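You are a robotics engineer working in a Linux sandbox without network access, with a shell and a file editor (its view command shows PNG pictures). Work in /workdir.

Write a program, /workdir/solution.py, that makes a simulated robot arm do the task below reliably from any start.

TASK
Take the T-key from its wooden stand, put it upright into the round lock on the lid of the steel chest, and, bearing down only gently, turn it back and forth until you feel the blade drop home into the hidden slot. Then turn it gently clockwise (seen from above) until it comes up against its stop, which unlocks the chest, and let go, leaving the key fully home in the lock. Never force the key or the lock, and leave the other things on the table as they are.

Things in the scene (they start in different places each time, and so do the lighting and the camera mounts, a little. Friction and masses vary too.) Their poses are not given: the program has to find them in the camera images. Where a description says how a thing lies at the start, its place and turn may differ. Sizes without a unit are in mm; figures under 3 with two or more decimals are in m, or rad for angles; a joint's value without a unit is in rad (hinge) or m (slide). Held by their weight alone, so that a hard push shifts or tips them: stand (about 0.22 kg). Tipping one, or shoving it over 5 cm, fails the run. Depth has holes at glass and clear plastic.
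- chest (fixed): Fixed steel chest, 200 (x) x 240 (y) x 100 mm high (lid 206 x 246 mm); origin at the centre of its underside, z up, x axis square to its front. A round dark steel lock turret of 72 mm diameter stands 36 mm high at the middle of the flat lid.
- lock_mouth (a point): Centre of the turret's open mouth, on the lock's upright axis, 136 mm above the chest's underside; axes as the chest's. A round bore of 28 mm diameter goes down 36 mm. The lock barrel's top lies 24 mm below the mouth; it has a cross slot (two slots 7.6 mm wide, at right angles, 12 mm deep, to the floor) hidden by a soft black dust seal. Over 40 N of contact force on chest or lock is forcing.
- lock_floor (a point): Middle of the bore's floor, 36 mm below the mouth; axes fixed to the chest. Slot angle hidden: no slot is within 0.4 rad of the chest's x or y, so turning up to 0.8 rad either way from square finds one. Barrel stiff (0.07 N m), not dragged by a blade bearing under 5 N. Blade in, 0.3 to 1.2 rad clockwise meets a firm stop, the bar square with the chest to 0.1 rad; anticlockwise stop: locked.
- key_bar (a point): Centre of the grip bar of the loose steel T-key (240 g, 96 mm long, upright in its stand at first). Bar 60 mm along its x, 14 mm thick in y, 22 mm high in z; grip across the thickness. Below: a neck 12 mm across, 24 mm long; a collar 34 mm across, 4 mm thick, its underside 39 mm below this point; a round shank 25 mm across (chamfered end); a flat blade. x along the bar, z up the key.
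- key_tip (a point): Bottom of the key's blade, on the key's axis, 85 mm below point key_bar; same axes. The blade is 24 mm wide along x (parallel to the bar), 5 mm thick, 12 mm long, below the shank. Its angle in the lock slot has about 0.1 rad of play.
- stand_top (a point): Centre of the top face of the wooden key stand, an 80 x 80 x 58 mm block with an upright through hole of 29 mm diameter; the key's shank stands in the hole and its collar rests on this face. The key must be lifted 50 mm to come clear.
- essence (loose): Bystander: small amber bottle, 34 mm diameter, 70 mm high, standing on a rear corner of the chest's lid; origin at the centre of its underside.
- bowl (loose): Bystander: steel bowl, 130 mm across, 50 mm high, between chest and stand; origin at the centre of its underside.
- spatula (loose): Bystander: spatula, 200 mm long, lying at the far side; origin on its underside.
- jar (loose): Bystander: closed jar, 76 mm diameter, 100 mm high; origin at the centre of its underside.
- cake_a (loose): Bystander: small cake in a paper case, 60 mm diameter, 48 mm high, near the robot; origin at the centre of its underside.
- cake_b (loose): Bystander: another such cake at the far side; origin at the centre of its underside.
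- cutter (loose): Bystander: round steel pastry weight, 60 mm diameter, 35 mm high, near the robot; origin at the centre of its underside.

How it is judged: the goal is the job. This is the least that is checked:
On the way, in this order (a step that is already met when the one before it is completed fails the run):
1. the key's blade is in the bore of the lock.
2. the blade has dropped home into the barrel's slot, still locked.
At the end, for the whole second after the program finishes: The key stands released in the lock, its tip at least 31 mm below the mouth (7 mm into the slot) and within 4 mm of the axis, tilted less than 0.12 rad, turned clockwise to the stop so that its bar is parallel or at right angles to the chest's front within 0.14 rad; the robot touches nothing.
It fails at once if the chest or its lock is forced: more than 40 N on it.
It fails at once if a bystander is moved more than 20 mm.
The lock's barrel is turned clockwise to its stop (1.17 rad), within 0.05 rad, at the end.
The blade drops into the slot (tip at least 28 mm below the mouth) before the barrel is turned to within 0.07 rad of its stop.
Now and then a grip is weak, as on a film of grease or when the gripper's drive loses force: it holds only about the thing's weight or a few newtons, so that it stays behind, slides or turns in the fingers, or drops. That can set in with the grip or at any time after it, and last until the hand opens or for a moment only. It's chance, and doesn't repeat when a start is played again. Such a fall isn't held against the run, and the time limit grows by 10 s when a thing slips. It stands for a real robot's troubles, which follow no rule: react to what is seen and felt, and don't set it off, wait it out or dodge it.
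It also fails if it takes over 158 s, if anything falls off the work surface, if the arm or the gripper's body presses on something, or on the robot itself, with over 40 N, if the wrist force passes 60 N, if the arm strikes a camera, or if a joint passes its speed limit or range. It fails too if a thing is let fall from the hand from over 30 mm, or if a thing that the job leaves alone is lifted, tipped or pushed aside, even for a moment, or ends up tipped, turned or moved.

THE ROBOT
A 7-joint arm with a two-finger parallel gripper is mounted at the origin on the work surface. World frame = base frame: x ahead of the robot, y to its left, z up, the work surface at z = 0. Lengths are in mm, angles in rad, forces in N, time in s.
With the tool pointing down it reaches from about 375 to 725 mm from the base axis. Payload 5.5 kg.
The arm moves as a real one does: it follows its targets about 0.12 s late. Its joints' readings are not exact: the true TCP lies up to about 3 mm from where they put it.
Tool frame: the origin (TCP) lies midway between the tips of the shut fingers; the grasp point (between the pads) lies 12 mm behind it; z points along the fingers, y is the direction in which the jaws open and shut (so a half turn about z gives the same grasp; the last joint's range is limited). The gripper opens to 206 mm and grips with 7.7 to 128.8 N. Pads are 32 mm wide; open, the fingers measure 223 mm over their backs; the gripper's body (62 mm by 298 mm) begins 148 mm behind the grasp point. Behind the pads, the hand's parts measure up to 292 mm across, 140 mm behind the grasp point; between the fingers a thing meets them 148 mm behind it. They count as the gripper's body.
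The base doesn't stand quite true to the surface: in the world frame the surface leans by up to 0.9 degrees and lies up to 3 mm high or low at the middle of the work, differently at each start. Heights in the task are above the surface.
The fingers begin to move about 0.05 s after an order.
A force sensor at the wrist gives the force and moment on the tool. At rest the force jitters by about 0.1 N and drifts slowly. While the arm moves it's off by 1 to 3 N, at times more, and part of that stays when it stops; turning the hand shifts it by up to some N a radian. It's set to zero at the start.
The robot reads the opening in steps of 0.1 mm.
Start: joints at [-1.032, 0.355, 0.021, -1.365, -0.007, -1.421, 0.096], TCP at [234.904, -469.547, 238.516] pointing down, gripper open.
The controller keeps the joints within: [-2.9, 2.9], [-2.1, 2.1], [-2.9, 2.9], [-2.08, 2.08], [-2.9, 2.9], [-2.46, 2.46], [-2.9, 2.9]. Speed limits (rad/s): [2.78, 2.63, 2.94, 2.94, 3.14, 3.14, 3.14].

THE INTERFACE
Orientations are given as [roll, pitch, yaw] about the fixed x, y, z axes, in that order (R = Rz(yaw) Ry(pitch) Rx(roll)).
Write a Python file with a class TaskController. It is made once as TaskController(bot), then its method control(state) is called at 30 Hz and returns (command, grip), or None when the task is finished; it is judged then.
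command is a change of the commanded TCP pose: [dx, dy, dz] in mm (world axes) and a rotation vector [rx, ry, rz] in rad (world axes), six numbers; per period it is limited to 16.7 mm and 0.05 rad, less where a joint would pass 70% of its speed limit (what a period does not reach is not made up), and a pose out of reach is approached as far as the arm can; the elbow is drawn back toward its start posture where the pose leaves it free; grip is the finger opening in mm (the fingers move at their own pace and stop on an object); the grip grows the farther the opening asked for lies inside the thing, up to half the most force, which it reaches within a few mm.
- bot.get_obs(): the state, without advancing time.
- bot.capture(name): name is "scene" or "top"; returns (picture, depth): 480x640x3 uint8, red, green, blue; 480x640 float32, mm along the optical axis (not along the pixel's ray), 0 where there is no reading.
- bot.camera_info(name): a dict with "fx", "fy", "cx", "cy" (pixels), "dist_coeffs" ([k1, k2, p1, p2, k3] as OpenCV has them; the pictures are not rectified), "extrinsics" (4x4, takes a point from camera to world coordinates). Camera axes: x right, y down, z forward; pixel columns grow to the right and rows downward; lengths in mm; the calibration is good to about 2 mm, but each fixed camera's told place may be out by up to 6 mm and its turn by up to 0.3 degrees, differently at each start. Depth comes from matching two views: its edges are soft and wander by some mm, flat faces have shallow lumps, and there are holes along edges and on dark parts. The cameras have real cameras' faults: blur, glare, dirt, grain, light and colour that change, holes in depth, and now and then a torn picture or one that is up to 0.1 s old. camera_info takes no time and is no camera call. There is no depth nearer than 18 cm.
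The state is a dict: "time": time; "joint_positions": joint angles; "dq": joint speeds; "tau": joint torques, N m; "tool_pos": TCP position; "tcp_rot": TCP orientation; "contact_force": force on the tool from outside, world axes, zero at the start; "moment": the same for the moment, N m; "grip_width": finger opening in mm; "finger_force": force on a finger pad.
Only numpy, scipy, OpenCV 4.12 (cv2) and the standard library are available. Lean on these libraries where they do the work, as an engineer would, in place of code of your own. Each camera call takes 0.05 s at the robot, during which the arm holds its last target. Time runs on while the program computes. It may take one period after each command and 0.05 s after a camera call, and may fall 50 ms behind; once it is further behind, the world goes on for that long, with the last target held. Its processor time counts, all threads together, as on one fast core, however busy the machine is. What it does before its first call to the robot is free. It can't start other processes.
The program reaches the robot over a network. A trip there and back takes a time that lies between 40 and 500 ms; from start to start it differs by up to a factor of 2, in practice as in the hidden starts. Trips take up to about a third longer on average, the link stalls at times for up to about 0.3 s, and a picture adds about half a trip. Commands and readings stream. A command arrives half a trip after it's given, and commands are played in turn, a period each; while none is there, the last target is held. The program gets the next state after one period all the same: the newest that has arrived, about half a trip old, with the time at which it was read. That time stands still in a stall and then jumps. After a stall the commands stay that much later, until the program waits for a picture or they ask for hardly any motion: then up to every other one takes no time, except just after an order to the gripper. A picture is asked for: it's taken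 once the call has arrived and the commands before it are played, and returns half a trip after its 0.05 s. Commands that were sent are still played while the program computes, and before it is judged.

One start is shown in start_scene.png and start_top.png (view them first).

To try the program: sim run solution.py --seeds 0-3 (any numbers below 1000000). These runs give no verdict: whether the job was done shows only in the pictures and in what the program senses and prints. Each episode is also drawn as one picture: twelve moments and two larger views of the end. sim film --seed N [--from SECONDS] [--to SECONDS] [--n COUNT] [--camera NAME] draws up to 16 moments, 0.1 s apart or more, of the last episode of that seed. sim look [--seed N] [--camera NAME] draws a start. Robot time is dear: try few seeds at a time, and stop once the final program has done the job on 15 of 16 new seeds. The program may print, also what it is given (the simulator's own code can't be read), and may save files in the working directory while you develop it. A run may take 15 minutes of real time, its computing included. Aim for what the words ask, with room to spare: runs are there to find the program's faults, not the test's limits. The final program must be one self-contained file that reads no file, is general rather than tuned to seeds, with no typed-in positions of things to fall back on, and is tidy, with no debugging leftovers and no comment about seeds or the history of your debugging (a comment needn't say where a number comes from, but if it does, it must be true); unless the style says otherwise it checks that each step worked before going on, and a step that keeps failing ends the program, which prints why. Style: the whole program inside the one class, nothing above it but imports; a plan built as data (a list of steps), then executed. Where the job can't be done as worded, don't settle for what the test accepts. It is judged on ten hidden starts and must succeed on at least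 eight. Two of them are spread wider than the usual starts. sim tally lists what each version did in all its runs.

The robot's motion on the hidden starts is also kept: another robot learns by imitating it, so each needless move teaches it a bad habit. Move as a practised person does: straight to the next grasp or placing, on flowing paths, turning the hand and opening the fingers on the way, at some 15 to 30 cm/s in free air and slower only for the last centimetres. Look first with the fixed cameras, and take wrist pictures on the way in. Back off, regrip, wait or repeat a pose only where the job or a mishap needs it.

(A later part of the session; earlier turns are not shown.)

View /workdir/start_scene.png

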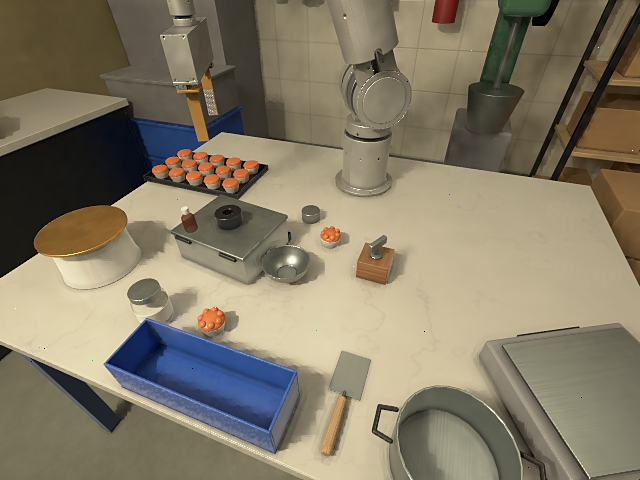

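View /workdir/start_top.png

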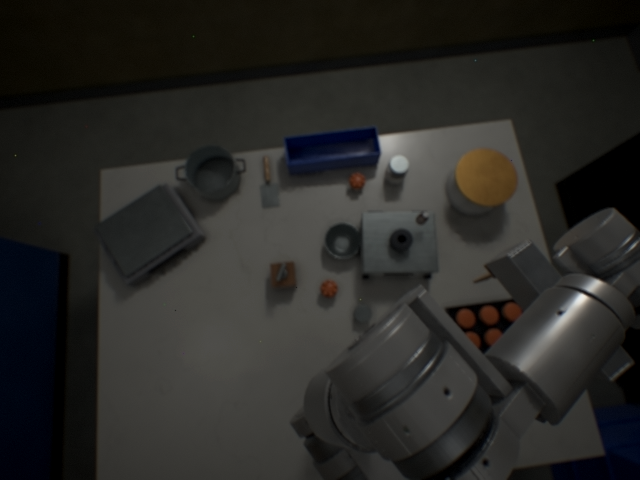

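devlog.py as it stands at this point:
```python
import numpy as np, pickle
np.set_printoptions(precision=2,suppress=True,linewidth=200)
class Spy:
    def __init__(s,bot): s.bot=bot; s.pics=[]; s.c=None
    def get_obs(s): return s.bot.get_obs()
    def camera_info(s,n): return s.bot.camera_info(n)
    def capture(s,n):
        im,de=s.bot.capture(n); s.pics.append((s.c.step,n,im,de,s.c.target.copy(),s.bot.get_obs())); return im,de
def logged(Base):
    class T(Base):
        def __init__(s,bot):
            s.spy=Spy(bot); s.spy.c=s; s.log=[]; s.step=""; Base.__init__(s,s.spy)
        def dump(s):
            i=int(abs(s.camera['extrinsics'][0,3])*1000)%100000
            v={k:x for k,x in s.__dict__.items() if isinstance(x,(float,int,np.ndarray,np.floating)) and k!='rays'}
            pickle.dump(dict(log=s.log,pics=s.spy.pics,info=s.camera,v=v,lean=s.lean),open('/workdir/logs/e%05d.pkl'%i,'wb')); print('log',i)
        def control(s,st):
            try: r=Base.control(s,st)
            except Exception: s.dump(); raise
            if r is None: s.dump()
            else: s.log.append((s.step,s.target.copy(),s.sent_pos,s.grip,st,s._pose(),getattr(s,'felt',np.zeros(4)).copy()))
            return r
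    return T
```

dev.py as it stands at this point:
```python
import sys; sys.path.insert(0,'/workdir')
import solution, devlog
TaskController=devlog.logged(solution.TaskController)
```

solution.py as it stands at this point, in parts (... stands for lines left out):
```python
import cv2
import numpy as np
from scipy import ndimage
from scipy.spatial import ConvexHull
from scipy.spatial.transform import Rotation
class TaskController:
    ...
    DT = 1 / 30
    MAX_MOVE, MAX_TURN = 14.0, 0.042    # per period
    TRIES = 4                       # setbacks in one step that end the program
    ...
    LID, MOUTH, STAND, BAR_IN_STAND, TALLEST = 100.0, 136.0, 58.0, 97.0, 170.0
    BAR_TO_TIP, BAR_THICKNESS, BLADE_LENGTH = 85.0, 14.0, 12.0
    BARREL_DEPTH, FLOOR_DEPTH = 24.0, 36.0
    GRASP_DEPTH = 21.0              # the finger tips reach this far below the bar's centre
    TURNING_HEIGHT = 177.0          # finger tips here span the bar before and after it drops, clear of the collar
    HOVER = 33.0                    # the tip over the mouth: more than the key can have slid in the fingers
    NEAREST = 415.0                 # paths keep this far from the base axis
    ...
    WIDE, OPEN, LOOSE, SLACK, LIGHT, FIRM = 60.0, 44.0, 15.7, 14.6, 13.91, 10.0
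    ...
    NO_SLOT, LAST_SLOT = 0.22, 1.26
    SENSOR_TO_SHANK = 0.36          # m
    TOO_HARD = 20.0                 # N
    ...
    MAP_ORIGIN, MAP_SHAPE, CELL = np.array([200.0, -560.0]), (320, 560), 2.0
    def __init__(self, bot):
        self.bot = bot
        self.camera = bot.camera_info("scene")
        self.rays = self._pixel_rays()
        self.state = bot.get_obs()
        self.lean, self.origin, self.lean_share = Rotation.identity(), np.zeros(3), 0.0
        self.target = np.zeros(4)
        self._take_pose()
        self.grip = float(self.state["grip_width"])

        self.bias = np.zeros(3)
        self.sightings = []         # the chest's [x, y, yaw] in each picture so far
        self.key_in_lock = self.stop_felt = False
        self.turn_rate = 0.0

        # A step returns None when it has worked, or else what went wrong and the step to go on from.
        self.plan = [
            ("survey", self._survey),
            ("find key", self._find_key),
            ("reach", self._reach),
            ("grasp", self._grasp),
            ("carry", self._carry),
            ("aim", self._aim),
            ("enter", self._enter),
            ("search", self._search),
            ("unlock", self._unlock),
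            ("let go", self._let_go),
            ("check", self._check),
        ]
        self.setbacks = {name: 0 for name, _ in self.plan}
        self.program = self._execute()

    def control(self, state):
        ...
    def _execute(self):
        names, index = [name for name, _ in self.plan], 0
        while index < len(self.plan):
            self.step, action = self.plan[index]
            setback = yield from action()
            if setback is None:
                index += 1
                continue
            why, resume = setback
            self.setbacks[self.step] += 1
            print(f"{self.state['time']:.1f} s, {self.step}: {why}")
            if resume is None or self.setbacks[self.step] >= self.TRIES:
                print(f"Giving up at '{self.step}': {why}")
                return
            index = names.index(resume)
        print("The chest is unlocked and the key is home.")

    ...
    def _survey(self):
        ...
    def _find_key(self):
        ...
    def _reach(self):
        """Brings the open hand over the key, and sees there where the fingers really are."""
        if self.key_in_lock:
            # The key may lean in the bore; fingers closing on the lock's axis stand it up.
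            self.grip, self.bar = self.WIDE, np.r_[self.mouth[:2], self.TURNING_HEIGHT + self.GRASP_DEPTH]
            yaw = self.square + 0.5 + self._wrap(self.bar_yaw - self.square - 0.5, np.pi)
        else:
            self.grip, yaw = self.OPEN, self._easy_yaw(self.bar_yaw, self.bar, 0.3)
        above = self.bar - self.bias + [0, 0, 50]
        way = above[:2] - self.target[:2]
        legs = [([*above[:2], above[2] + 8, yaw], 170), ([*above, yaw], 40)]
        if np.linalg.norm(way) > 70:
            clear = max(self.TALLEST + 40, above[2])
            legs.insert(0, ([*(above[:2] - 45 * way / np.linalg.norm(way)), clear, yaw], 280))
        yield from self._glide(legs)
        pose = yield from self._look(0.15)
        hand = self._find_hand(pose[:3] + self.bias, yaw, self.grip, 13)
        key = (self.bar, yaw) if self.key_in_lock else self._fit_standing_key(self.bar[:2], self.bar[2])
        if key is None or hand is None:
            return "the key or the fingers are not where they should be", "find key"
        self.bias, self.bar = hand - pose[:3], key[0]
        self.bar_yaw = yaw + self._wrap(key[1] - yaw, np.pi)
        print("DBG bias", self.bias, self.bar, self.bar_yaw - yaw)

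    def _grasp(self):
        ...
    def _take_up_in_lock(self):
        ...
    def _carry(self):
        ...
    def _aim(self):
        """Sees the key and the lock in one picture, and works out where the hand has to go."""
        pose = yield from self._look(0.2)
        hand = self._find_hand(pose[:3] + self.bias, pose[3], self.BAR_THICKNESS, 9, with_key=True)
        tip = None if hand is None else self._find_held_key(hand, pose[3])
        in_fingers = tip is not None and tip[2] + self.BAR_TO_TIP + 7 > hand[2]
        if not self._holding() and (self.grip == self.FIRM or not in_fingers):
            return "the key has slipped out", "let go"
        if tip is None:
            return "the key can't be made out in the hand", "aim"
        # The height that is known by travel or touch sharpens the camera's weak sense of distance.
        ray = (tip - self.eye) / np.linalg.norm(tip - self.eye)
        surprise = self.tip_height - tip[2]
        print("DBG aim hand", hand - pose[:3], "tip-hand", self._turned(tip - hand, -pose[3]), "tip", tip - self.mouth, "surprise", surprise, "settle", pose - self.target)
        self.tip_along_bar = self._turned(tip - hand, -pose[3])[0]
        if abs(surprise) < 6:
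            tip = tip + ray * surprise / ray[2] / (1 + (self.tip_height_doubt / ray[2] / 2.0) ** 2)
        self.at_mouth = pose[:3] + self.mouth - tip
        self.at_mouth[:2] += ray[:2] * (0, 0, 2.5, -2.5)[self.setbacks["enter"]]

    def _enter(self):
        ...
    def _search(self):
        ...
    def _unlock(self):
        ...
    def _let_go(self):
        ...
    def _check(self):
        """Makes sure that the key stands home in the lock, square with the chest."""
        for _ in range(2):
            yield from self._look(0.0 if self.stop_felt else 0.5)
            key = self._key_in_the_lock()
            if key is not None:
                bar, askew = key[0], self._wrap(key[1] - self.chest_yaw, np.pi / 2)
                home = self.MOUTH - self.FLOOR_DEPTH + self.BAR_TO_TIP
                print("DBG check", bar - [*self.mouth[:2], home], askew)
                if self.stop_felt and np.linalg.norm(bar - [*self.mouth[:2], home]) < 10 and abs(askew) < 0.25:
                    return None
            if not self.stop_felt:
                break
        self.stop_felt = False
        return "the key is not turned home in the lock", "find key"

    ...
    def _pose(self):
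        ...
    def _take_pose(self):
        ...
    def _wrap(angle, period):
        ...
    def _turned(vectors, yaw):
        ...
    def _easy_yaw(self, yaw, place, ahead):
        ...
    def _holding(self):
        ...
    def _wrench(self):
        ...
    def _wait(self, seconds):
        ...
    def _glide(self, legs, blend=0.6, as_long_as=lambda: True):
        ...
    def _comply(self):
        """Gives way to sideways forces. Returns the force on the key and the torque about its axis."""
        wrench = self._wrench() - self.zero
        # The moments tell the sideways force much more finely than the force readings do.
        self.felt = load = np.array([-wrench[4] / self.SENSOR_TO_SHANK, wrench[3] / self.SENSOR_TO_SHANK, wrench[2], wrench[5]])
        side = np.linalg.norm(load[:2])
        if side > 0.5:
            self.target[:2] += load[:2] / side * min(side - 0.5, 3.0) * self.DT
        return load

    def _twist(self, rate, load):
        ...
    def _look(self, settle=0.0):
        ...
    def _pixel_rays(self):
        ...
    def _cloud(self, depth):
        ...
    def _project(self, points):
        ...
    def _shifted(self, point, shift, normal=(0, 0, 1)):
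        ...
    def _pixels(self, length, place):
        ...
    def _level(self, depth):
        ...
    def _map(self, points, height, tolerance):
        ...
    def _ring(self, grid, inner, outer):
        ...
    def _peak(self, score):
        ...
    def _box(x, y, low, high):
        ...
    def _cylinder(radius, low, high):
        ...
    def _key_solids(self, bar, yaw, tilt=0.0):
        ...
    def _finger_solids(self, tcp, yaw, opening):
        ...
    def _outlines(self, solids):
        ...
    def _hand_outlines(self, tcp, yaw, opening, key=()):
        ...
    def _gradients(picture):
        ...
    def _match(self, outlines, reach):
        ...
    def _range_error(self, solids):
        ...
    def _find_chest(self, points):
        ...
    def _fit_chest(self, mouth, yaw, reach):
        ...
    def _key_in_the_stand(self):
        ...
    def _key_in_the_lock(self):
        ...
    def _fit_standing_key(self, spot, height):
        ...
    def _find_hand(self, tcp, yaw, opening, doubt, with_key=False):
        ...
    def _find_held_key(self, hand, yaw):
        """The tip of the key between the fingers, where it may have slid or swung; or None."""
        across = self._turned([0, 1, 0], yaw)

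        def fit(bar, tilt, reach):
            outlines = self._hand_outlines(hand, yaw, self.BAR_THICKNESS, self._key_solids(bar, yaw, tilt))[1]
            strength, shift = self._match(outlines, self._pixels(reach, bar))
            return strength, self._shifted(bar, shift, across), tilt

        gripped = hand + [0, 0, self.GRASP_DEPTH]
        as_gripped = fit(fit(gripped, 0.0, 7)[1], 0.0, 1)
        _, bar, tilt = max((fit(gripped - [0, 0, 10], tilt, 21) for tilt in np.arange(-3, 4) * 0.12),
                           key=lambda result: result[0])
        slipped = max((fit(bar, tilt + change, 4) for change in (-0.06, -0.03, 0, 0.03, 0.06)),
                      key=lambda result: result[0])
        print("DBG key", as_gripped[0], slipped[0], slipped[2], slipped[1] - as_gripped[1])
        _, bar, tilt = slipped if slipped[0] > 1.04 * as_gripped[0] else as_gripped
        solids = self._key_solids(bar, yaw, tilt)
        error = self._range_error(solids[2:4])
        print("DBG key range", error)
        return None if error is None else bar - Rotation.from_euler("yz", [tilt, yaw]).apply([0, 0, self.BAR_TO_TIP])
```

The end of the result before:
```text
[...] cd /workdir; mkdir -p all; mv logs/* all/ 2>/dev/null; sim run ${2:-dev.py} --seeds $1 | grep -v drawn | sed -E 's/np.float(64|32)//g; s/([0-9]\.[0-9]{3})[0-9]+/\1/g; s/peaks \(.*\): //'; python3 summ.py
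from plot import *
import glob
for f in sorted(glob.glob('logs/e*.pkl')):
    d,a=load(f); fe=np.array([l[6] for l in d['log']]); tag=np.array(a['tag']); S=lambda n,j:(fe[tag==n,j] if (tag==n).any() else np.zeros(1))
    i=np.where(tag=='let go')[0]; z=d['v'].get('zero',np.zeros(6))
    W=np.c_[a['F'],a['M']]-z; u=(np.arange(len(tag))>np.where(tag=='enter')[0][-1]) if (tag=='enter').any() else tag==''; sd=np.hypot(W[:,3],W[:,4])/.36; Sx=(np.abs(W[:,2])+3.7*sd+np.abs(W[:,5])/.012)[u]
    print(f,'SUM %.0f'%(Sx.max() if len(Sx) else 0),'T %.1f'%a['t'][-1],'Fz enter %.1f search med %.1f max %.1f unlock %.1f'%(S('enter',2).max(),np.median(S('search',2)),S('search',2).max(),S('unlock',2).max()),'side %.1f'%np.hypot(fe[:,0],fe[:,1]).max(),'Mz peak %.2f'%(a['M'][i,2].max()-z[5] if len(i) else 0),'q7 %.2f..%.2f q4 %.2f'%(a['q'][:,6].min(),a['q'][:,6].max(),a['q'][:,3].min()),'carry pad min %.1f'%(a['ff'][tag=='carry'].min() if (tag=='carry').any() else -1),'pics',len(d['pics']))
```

```bash
cd /workdir && cp solution.py pre_tidy.py && python3 - <<'EOF'
import re
s=open('solution.py').read()
s=''.join(l for l in s.splitlines(True) if 'print("DBG' not in l)
def sub(a,b):
    global s
    assert s.count(a)==1,(a,s.count(a))
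    s=s.replace(a,b)
sub('''        self.felt = load = np.array([-wrench[4] / self.SENSOR_TO_SHANK, wrench[3] / self.SENSOR_TO_SHANK, wrench[2], wrench[5]])
''','''        load = np.array([-wrench[4] / self.SENSOR_TO_SHANK, wrench[3] / self.SENSOR_TO_SHANK, wrench[2], wrench[5]])
''')
sub('''        self.target = np.zeros(4)
        self._take_pose()
        self.grip = float(self.state["grip_width"])

        self.bias = np.zeros(3)
        self.sightings = []         # the chest's [x, y, yaw] in each picture so far
        self.key_in_lock = self.stop_felt = False
        self.turn_rate = 0.0
''','''        self.target, self.sent_pos, self.sent_rot = np.zeros(4), None, None
        self._take_pose()
        self.grip = float(self.state["grip_width"])

        # What has been seen.
        self.view = self.eye = None                 # the camera's axes and place
        self.depth = self.gradients = None          # the latest picture
        self.sightings = []                         # the chest's [x, y, yaw] in each picture so far
        self.mouth = self.chest_yaw = None
        self.bar = self.bar_yaw = None
        self.bias = np.zeros(3)
        self.key_in_lock = False

        # What is known of the key in the hand.
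        self.tip_to_tcp = self.tip_along_bar = None
        self.tip_height = self.tip_height_doubt = None
        self.at_mouth = None                        # the TCP position that puts the tip in the mouth
        self.square = 0.0                           # the yaw at which the bar is square with the chest
        self.zero = None                            # the wrench with nothing touching
        self.recentre = np.zeros(3)                 # what is left of the hand's move to the bar's middle
        self.turn_rate, self.stop_felt = 0.0, False
''')
sub('''            self.step, action = self.plan[index]
            setback''','''            step, action = self.plan[index]
            setback''')
sub('''            self.setbacks[self.step] += 1
            print(f"{self.state['time']:.1f} s, {self.step}: {why}")
            if resume is None or self.setbacks[self.step] >= self.TRIES:
                print(f"Giving up at '{self.step}': {why}")
                return
''','''            self.setbacks[step] += 1
            if self.setbacks[step] >= self.TRIES:
                print(f"Giving up at '{step}': {why}")
                return
            print(f"{self.state['time']:.1f} s, {step}: {why}")
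''')
sub('''        return "the key is not turned home in the lock", "find key"''',
    '''        return "the key is not seen home in the lock and turned to the stop", "find key"''')
sub('''        error = self._range_error(solids[2:4])
        return None if error is None else bar - Rotation.from_euler("yz", [tilt, yaw]).apply([0, 0, self.BAR_TO_TIP])
''','''        if self._range_error(solids[2:4]) is None:
            return None
        return bar - Rotation.from_euler("yz", [tilt, yaw]).apply([0, 0, self.BAR_TO_TIP])
''')
sub('''        solids = self._key_solids(bar, yaw, tilt)
        if self._range_error(solids[2:4]) is None:''','''        if self._range_error(self._key_solids(bar, yaw, tilt)[2:4]) is None:''')
open('solution.py','w').write(s)
EOF
grep -n "DBG\|felt\b\|, None$" solution.py; awk 'length>120{print FILENAME": "FNR": "length}' solution.py; python3 -m pyflakes solution.py 2>&1 | head; for c in $(sed -n 20,43p solution.py | grep -oE '\b[A-Z_]{2,}\b' | sort -u); do echo -n "$c:$(grep -c "self\.$c\b" solution.py) "; done; echo; cat fault.py; cat faults.json; sim tally | tail -30
```

```text
51:        self.target, self.sent_pos, self.sent_rot = np.zeros(4), None, None
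71:        self.turn_rate, self.stop_felt = 0.0, False
210:        self.tip_height, self.tip_height_doubt, self.zero = self.MOUTH + self.HOVER, 2.5, None
273:        """Lets the key rest on the barrel and turns it anticlockwise until the blade is felt to catch.
277:        self.grip, self.stop_felt, torques = self.SLACK, False, []
312:                return "no stop was felt", "let go"
320:        self.stop_felt = True
334:            yield from self._look(0.0 if self.stop_felt else 0.5)
339:                if self.stop_felt and np.linalg.norm(bar - [*self.mouth[:2], home]) < 10 and abs(askew) < 0.25:
341:            if not self.stop_felt:
343:        self.stop_felt = False
BARREL_DEPTH:2 BAR_IN_STAND:3 BAR_THICKNESS:3 BAR_TO_TIP:6 BLADE_LENGTH:2 CELL:4 DT:16 FIRM:4 FLOOR_DEPTH:2 GRASP_DEPTH:5 HOVER:2 LAST_SLOT:1 LID:4 LIGHT:1 LOOSE:2 MAP_ORIGIN:2 MAP_SHAPE:2 MAX_MOVE:1 MAX_TURN:1 MOUTH:12 NEAREST:1 NO_SLOT:1 OPEN:2 SENSOR_TO_SHANK:1 SLACK:2 STAND:1 TALLEST:2 TOO_HARD:4 TRIES:1 TURNING_HEIGHT:2 WIDE:2 
import sys; sys.path.insert(0,'/workdir')
import numpy as np, solution, devlog, json
from scipy.spatial.transform import Rotation
class F(solution.TaskController):
    def __init__(s,bot):
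        super().__init__(bot); s.fault=json.load(open('/workdir/faults.json')).get(str(int(abs(s.camera['extrinsics'][0,3])*1000)%100000),''); s.n={}; s.done=False; s.opened=False; print('FAULT',s.fault)
    def _grasp(s):
        if s.fault=='slid' and not s.done: s.bar[2]+=17; s.done=True
        return (yield from super()._grasp())
    def _aim(s):
        r=yield from super()._aim()
        if s.fault in('rim','shank') and not s.done:
            s.done=True; s.at_mouth+=s._turned([5,1,0] if s.fault=='rim' else [0,4.6,0],s.target[3])
        return r
    def _search(s):
        if s.fault=='release' and not s.done: s.done=True; return 'injected','let go'
        return (yield from super()._search())
    def control(s,st):
        r=super().control(st)
        if r is None: return None
        c,g=r; n=s.n[s.step]=s.n.get(s.step,0)+1; f=s.fault; s.opened|=s.step=='let go'
        if f=='stay' and s.step=='carry' and n<16: g=14.3
        if f=='drop' and s.step=='carry' and 50<n<62: g=14.5
        if f=='tilt':
            if s.step=='grasp' and n<=15: c[3:]+=s._turned([0,.2/15,0],s.target[3])
            if s.step=='carry' and 20<n<=35: 
                c[3:]-=s._turned([0,.2/15,0],s.target[3])
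        if f=='weak' and s.step=='unlock' and n>35 and not s.opened: g=19.
        if f=='grease' and s.step=='enter' and g>13 and not s.opened: g=14.3 if n<45 else g
        return c,g
TaskController=devlog.logged(F)
{"99483":"grease","76413":"grease","1886":"rim","5922":"slid"}
version 1, probe.py: 2 runs, on seeds 0-1; peak wrist force 0 N, highest fall 0 mm, largest shift of a thing to be left alone 0 mm
version 2, probe.py: 8 runs, on seeds 2-9; peak wrist force 0 N, highest fall 0 mm, largest shift of a thing to be left alone 0 mm
version 3, exp1.py: 2 runs, on seeds 0-1; peak wrist force 36 N, highest fall 0 mm, largest shift of a thing to be left alone 8 mm
version 4, exp2.py: 3 runs, on seeds 1-3; peak wrist force 41 N, highest fall 0 mm, largest shift of a thing to be left alone 4 mm
version 5, dev.py: 42 runs, on seeds 1-29; peak wrist force 25 N, highest fall 233 mm, largest shift of a thing to be left alone 2 mm
version 6, fault.py: 16 runs, on seeds 12-19; peak wrist force 30 N, highest fall 155 mm, largest shift of a thing to be left alone 56 mm
The program as it stands hasn't run.
```

```bash
cd /workdir && python3 - <<'EOF'
s=open('devlog.py').read()
s=s.replace('''Base.__init__(s,s.spy)
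''','''Base.__init__(s,s.spy)
            def tag(n,f):
                def g(): s.step=n; return f()
                return g
            s.plan[:]=[(n,tag(n,f)) for n,f in s.plan]
        def _comply(s):
            s.felt=Base._comply(s); return s.felt
''')
open('devlog.py','w').write(s)
EOF
python3 -c "import solution"; sed -n 1,125p solution.py; time sim run solution.py --seeds 100-103
```

```text
import cv2
import numpy as np
from scipy import ndimage
from scipy.spatial import ConvexHull
from scipy.spatial.transform import Rotation


class TaskController:
    """Takes the T-key from its stand, feels it into the chest's lock and unlocks the chest.

    Poses are [x, y, z, yaw] of the TCP in the table frame: the world frame levelled to the
    work surface. What the camera sees differs from what the joints report by self.bias,
    which is measured by looking at the fingers.

    The arm is too stiff and its readings come too late to control a force of a few newtons,
    so the grip limits the force: near the lock the key is held so lightly that it slides in
    the fingers, and on the barrel it bears with just its own weight.
    """

    DT = 1 / 30
    MAX_MOVE, MAX_TURN = 14.0, 0.042    # per period
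    TRIES = 4                       # setbacks in one step that end the program

    # Heights above the surface and sizes, mm.
    LID, MOUTH, STAND, BAR_IN_STAND, TALLEST = 100.0, 136.0, 58.0, 97.0, 170.0
    BAR_TO_TIP, BAR_THICKNESS, BLADE_LENGTH = 85.0, 14.0, 12.0
    BARREL_DEPTH, FLOOR_DEPTH = 24.0, 36.0
    GRASP_DEPTH = 21.0              # the finger tips reach this far below the bar's centre
    TURNING_HEIGHT = 177.0          # finger tips here span the bar before and after it drops, clear of the collar
    HOVER = 33.0                    # the tip over the mouth: more than the key can have slid in the fingers
    NEAREST = 415.0                 # paths keep this far from the base axis

    # Finger openings, mm. A pad presses with about 37 N per mm inside the bar.
    WIDE, OPEN, LOOSE, SLACK, LIGHT, FIRM = 60.0, 44.0, 15.7, 14.6, 13.91, 10.0

    # Angles anticlockwise from square with the chest, rad.
    NO_SLOT, LAST_SLOT = 0.22, 1.26

    SENSOR_TO_SHANK = 0.36          # m
    TOO_HARD = 20.0                 # N

    # The part of the table that is searched, and the cell size of its map.
    MAP_ORIGIN, MAP_SHAPE, CELL = np.array([200.0, -560.0]), (320, 560), 2.0

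    def __init__(self, bot):
        self.bot = bot
        self.camera = bot.camera_info("scene")
        self.rays = self._pixel_rays()
        self.state = bot.get_obs()
        self.lean, self.origin, self.lean_share = Rotation.identity(), np.zeros(3), 0.0
        self.target, self.sent_pos, self.sent_rot = np.zeros(4), None, None
        self._take_pose()
        self.grip = float(self.state["grip_width"])

        # What has been seen.
        self.view = self.eye = None                 # the camera's axes and place
        self.depth = self.gradients = None          # the latest picture
        self.sightings = []                         # the chest's [x, y, yaw] in each picture so far
        self.mouth = self.chest_yaw = None
        self.bar = self.bar_yaw = None
        self.bias = np.zeros(3)
        self.key_in_lock = False

        # What is known of the key in the hand.
        self.tip_to_tcp = self.tip_along_bar = None
        self.tip_height = self.tip_height_doubt = None
        self.at_mouth = None                        # the TCP position that puts the tip in the mouth
        self.square = 0.0                           # the yaw at which the bar is square with the chest
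        self.zero = None                            # the wrench with nothing touching
        self.recentre = np.zeros(3)                 # what is left of the hand's move to the bar's middle
        self.turn_rate, self.stop_felt = 0.0, False

        # A step returns None when it has worked, or else what went wrong and the step to go on from.
        self.plan = [
            ("survey", self._survey),
            ("find key", self._find_key),
            ("reach", self._reach),
            ("grasp", self._grasp),
            ("carry", self._carry),
            ("aim", self._aim),
            ("enter", self._enter),
            ("search", self._search),
            ("unlock", self._unlock),
            ("let go", self._let_go),
            ("check", self._check),
        ]
        self.setbacks = {name: 0 for name, _ in self.plan}
        self.program = self._execute()

    def control(self, state):
        self.state = state
        if next(self.program, "finished") == "finished":
            return None
        self.lean_share = min(self.lean_share + self.DT, 1.0)
        pos = self.lean.apply(self.target[:3]) + self.origin
        rot = (Rotation.from_rotvec(self.lean.as_rotvec() * self.lean_share)
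               * Rotation.from_euler("xyz", [np.pi, 0.0, self.target[3]]))
        move, turn = pos - self.sent_pos, (rot * self.sent_rot.inv()).as_rotvec()
        move *= self.MAX_MOVE / max(np.linalg.norm(move), self.MAX_MOVE)
        turn *= self.MAX_TURN / max(np.linalg.norm(turn), self.MAX_TURN)
        self.sent_pos, self.sent_rot = self.sent_pos + move, Rotation.from_rotvec(turn) * self.sent_rot
        return np.r_[move, turn], self.grip

    def _execute(self):
        names, index = [name for name, _ in self.plan], 0
        while index < len(self.plan):
            step, action = self.plan[index]
            setback = yield from action()
            if setback is None:
                index += 1
                continue
            why, resume = setback
            self.setbacks[step] += 1
            if self.setbacks[step] >= self.TRIES:
                print(f"Giving up at '{step}': {why}")
                return
            print(f"{self.state['time']:.1f} s, {step}: {why}")
            index = names.index(resume)
        print("The chest is unlocked and the key is home.")

    # ------------------------------------------------------------------ the steps

    def _survey(self):
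        """Finds the work surface and the chest."""
        picture, self.depth = self.bot.capture("scene")
seed 100: ran (29.91 s, 0.7 s of it while the program computed)
  peaks (forces smoothed over 0.04 s; joint_speed as a share of its limit): {'wrist_N': 10.01, 'joint_speed': 0.2}
  printed:
    The chest is unlocked and the key is home.
seed 101: ran (27.49 s, 0.66 s of it while the program computed)
  peaks (forces smoothed over 0.04 s; joint_speed as a share of its limit): {'wrist_N': 6.64, 'joint_speed': 0.56}
  printed:
    The chest is unlocked and the key is home.
seed 102: ran (29.74 s, 0.57 s of it while the program computed)
  peaks (forces smoothed over 0.04 s; joint_speed as a share of its limit): {'wrist_N': 7.09, 'joint_speed': 0.17}
  printed:
    The chest is unlocked and the key is home.
seed 103: stopped at 6.45 s: the force at the wrist passed 60 N (6.45 s, 0.33 s of it while the program computed)
  peaks (forces smoothed over 0.04 s; joint_speed as a share of its limit): {'wrist_N': 63.82, 'joint_speed': 0.18}
seed 100 drawn, picture: /workdir/pics/film_77_100.png
seed 101 drawn, picture: /workdir/pics/film_77_101.png
seed 102 drawn, picture: /workdir/pics/film_77_102.png
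seed 103 drawn, picture: /workdir/pics/film_77_103.png
4 run

real	0m41.691s
user	0m0.023s
sys	0m0.015s
```

View /workdir/pics/film_77_103.png

```bash
cd /workdir && cat pics.py plot.py off.py; sim look --seed 103
```

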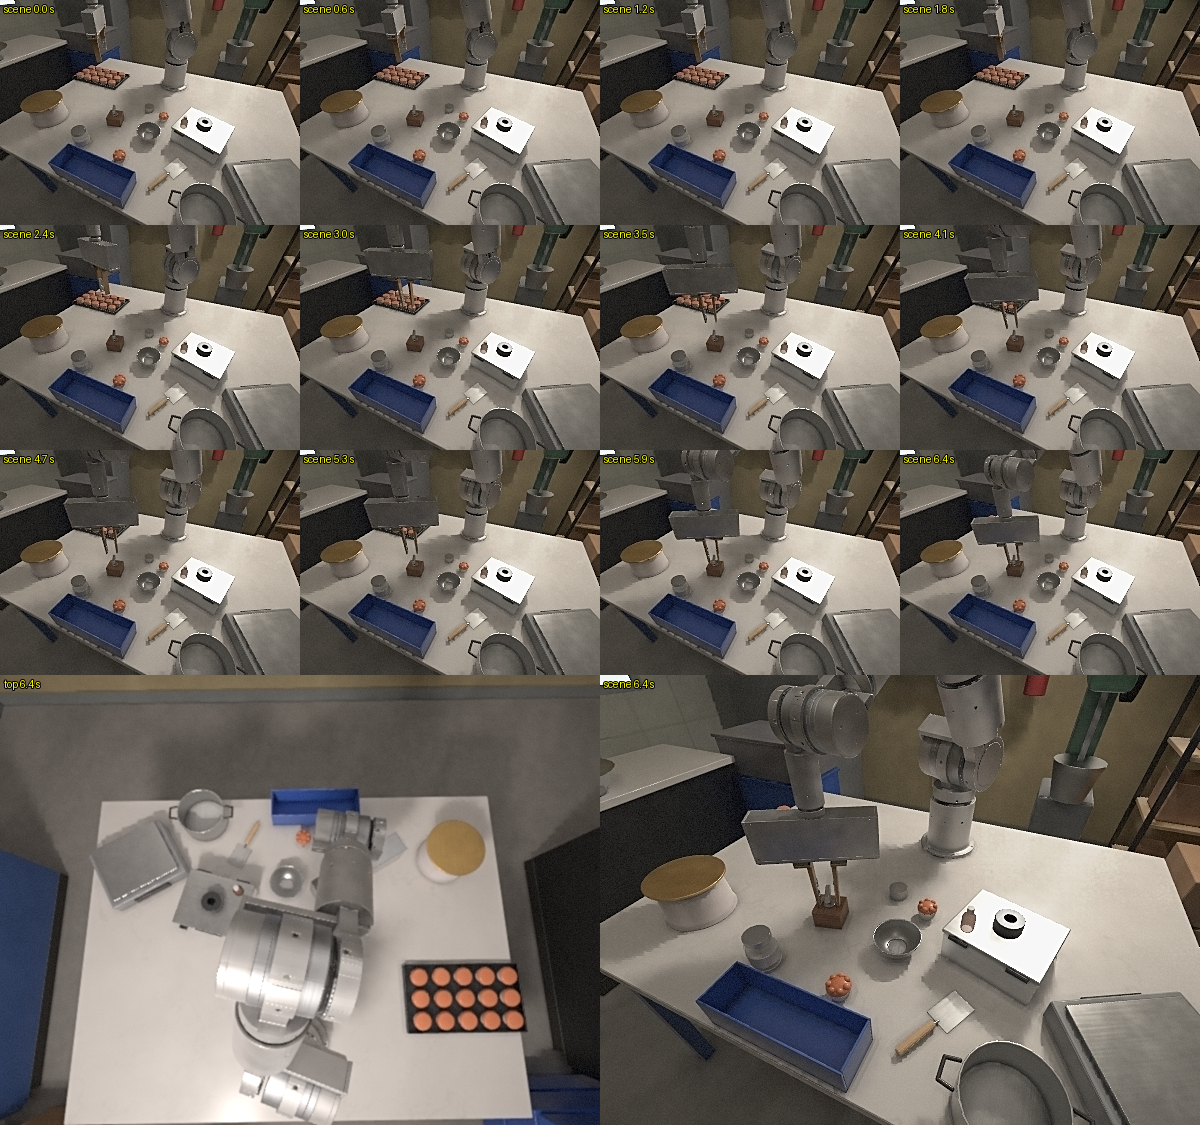

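```text
from off import *
import sys
A=[]
for f in sys.argv[1:]:
    d=pickle.load(open(f,'rb')); p=d['pics']; c=TC(Bot(p[0][5],d['info'])); c._level(p[0][3])
    for tag,n,im,de,x,st in p[1:]:
        m=c._project(x[:3]-[0,0,40]); w=45; a=cv2.getRectSubPix(im,(2*w,2*w),(float(m[0]),float(m[1])))[...,::-1]; a=cv2.resize((255*(a/a.max())**.8).astype(np.uint8),(450,450),interpolation=cv2.INTER_CUBIC); cv2.putText(a,'%s %.1f'%(tag,st['time']),(5,20),0,.6,(0,255,0),2); A.append(a)
sheet(A,4,'v1.png')
import numpy as np, cv2, pickle, sys
COL=[(0,0,255),(0,160,0),(255,0,0),(0,0,0),(200,0,200)]
def panel(t,ys,title,tags,W=1800,H=230):
    im=np.full((H,W,3),255,np.uint8); ys=np.array(ys,float).reshape(len(t),-1); lo,hi=np.nanmin(ys),np.nanmax(ys); hi+=1e-6
    X=lambda v:(60+(v-t[0])/(t[-1]-t[0])*(W-70)); Y=lambda v:(H-15-(v-lo)/(hi-lo)*(H-35))
    st=10**np.floor(np.log10((hi-lo)/2)); st*=1 if (hi-lo)/st<8 else 2
    for v in np.arange(np.ceil(lo/st)*st,hi,st): cv2.line(im,(60,int(Y(v))),(W,int(Y(v))),(225,)*3); cv2.putText(im,'%.4g'%round(v,6),(2,int(Y(v))+4),0,.4,(0,0,0))
    for v in np.arange(np.ceil(t[0]),t[-1]): cv2.line(im,(int(X(v)),15),(int(X(v)),H-12),(235,)*3); cv2.putText(im,'%d'%v,(int(X(v))-5,H-2),0,.35,(0,0,0))
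    for i in range(len(t)):
        if i==0 or tags[i]!=tags[i-1]: cv2.line(im,(int(X(t[i])),15),(int(X(t[i])),H-12),(120,)*3); cv2.putText(im,tags[i],(int(X(t[i]))+2,26),0,.4,(90,90,90))
    for k in range(ys.shape[1]): cv2.polylines(im,[np.c_[X(t),Y(ys[:,k])].astype(np.int32)],False,COL[k],1,cv2.LINE_AA)
    cv2.putText(im,title,(70,12),0,.45,(0,0,0)); return im
def load(f):
    d=pickle.load(open(f,'rb')); L=d['log']; A=lambda k:np.array([l[4][k] for l in L])
    return d,dict(tag=[l[0] for l in L],x=np.array([l[1] for l in L]),p=np.array([l[2] for l in L]),g=np.array([l[3] for l in L]),t=A('time'),pos=A('tool_pos'),rot=A('tcp_rot'),F=A('contact_force'),M=A('moment'),w=A('grip_width'),ff=A('finger_force'),q=A('joint_positions'))
if __name__=='__main__':
    d,a=load(sys.argv[1]); a['m']=np.array([l[5] for l in d['log']]); a['f']=np.array([l[6] for l in d['log']]); t0,t1=(float(sys.argv[2]),float(sys.argv[3])) if len(sys.argv)>2 else (0,999)
    k=np.where((a['t']>=t0)&(a['t']<=t1))[0]; a={n:np.array(v)[k] for n,v in a.items()}; t=a['t']; P=lambda y,s:panel(t,y,s,a['tag'],H=210); x=a['x'];m=a['m']
    cv2.imwrite(sys.argv[4] if len(sys.argv)>4 else 'v.png',np.vstack([P(a['f'][:,2],'Fz'),P(a['f'][:,:2],'Fxy from M'),P(a['f'][:,3],'Mz'),P(np.c_[x[:,2],m[:,2]].clip(0,230),'z cmd, meas'),P((np.c_[x[:,:2],m[:,:2]]-np.tile(x[-1,:2],2)).clip(-8,8),'xy cmd (r,g), meas (b,k)'),P(np.c_[x[:,3],m[:,3]],'yaw'),P(np.c_[a['g'],a['w']].clip(10,18),'grip cmd, w'),P(a['ff'],'pad force')]))
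import numpy as np, cv2, pickle, glob, time
from solution import TaskController as TC
from scipy.spatial.transform import Rotation
np.set_printoptions(precision=2,suppress=True,linewidth=200)
class Bot:
    def __init__(s,st,info): s.st=st; s.info=info
    def get_obs(s): return s.st
    def camera_info(s,n): return s.info
if not hasattr(TC,'_execute'): TC._execute=lambda s:None
def draw(im,outs,w=36,S=360):
    o=np.vstack(outs)[:,:2]; m=((o.max(0)+o.min(0))/2).astype(int); a=cv2.getRectSubPix(im,(2*w+1,2*w+1),(float(m[0]),float(m[1])))[...,::-1]; k=S/(2*w+1)
    a=cv2.resize((255*(a/a.max())**.7).astype(np.uint8),(S,S),interpolation=cv2.INTER_CUBIC)
    for p in ((o-m+w+.5)*k)[::2]: cv2.circle(a,tuple(p.astype(int)),1,(0,255,0),-1)
    return a
def sheet(A,n=5,f='v.png'):
    A=list(A)+[A[0]*0]*(-len(A)%n); cv2.imwrite(f,np.vstack([np.hstack(A[i:i+n]) for i in range(0,len(A),n)]))
if __name__=='__main__':
  A=[];B=[]
  for f in sorted(glob.glob('data/d*.pkl')):
    d=pickle.load(open(f,'rb')); c=TC(Bot(d['st'],d['scene_info']))
    for i,(im,de) in enumerate(d['scene'][:2]):
        t=time.process_time(); c._level(de); P=c._cloud(de); g=c._gradients(im); m,y=c._find_chest(P,g); s=c._find_stand(P); k,ky=c._find_standing_key(P,g,s,97)
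        print(f,m,'%.3f'%y,s,k,'%.2f'%c._wrap(ky,np.pi),'%.2f'%(time.process_time()-t))
        if i==0: A.append(draw(im,c._outlines(c._key_solids(k,ky)[:3]),25)); B.append(draw(im,c._outlines([c._turned(c._box(102.5,122.5,-36,-36),y)+m]),80))
  sheet(A+B)
picture: /workdir/pics/look_1.png
```

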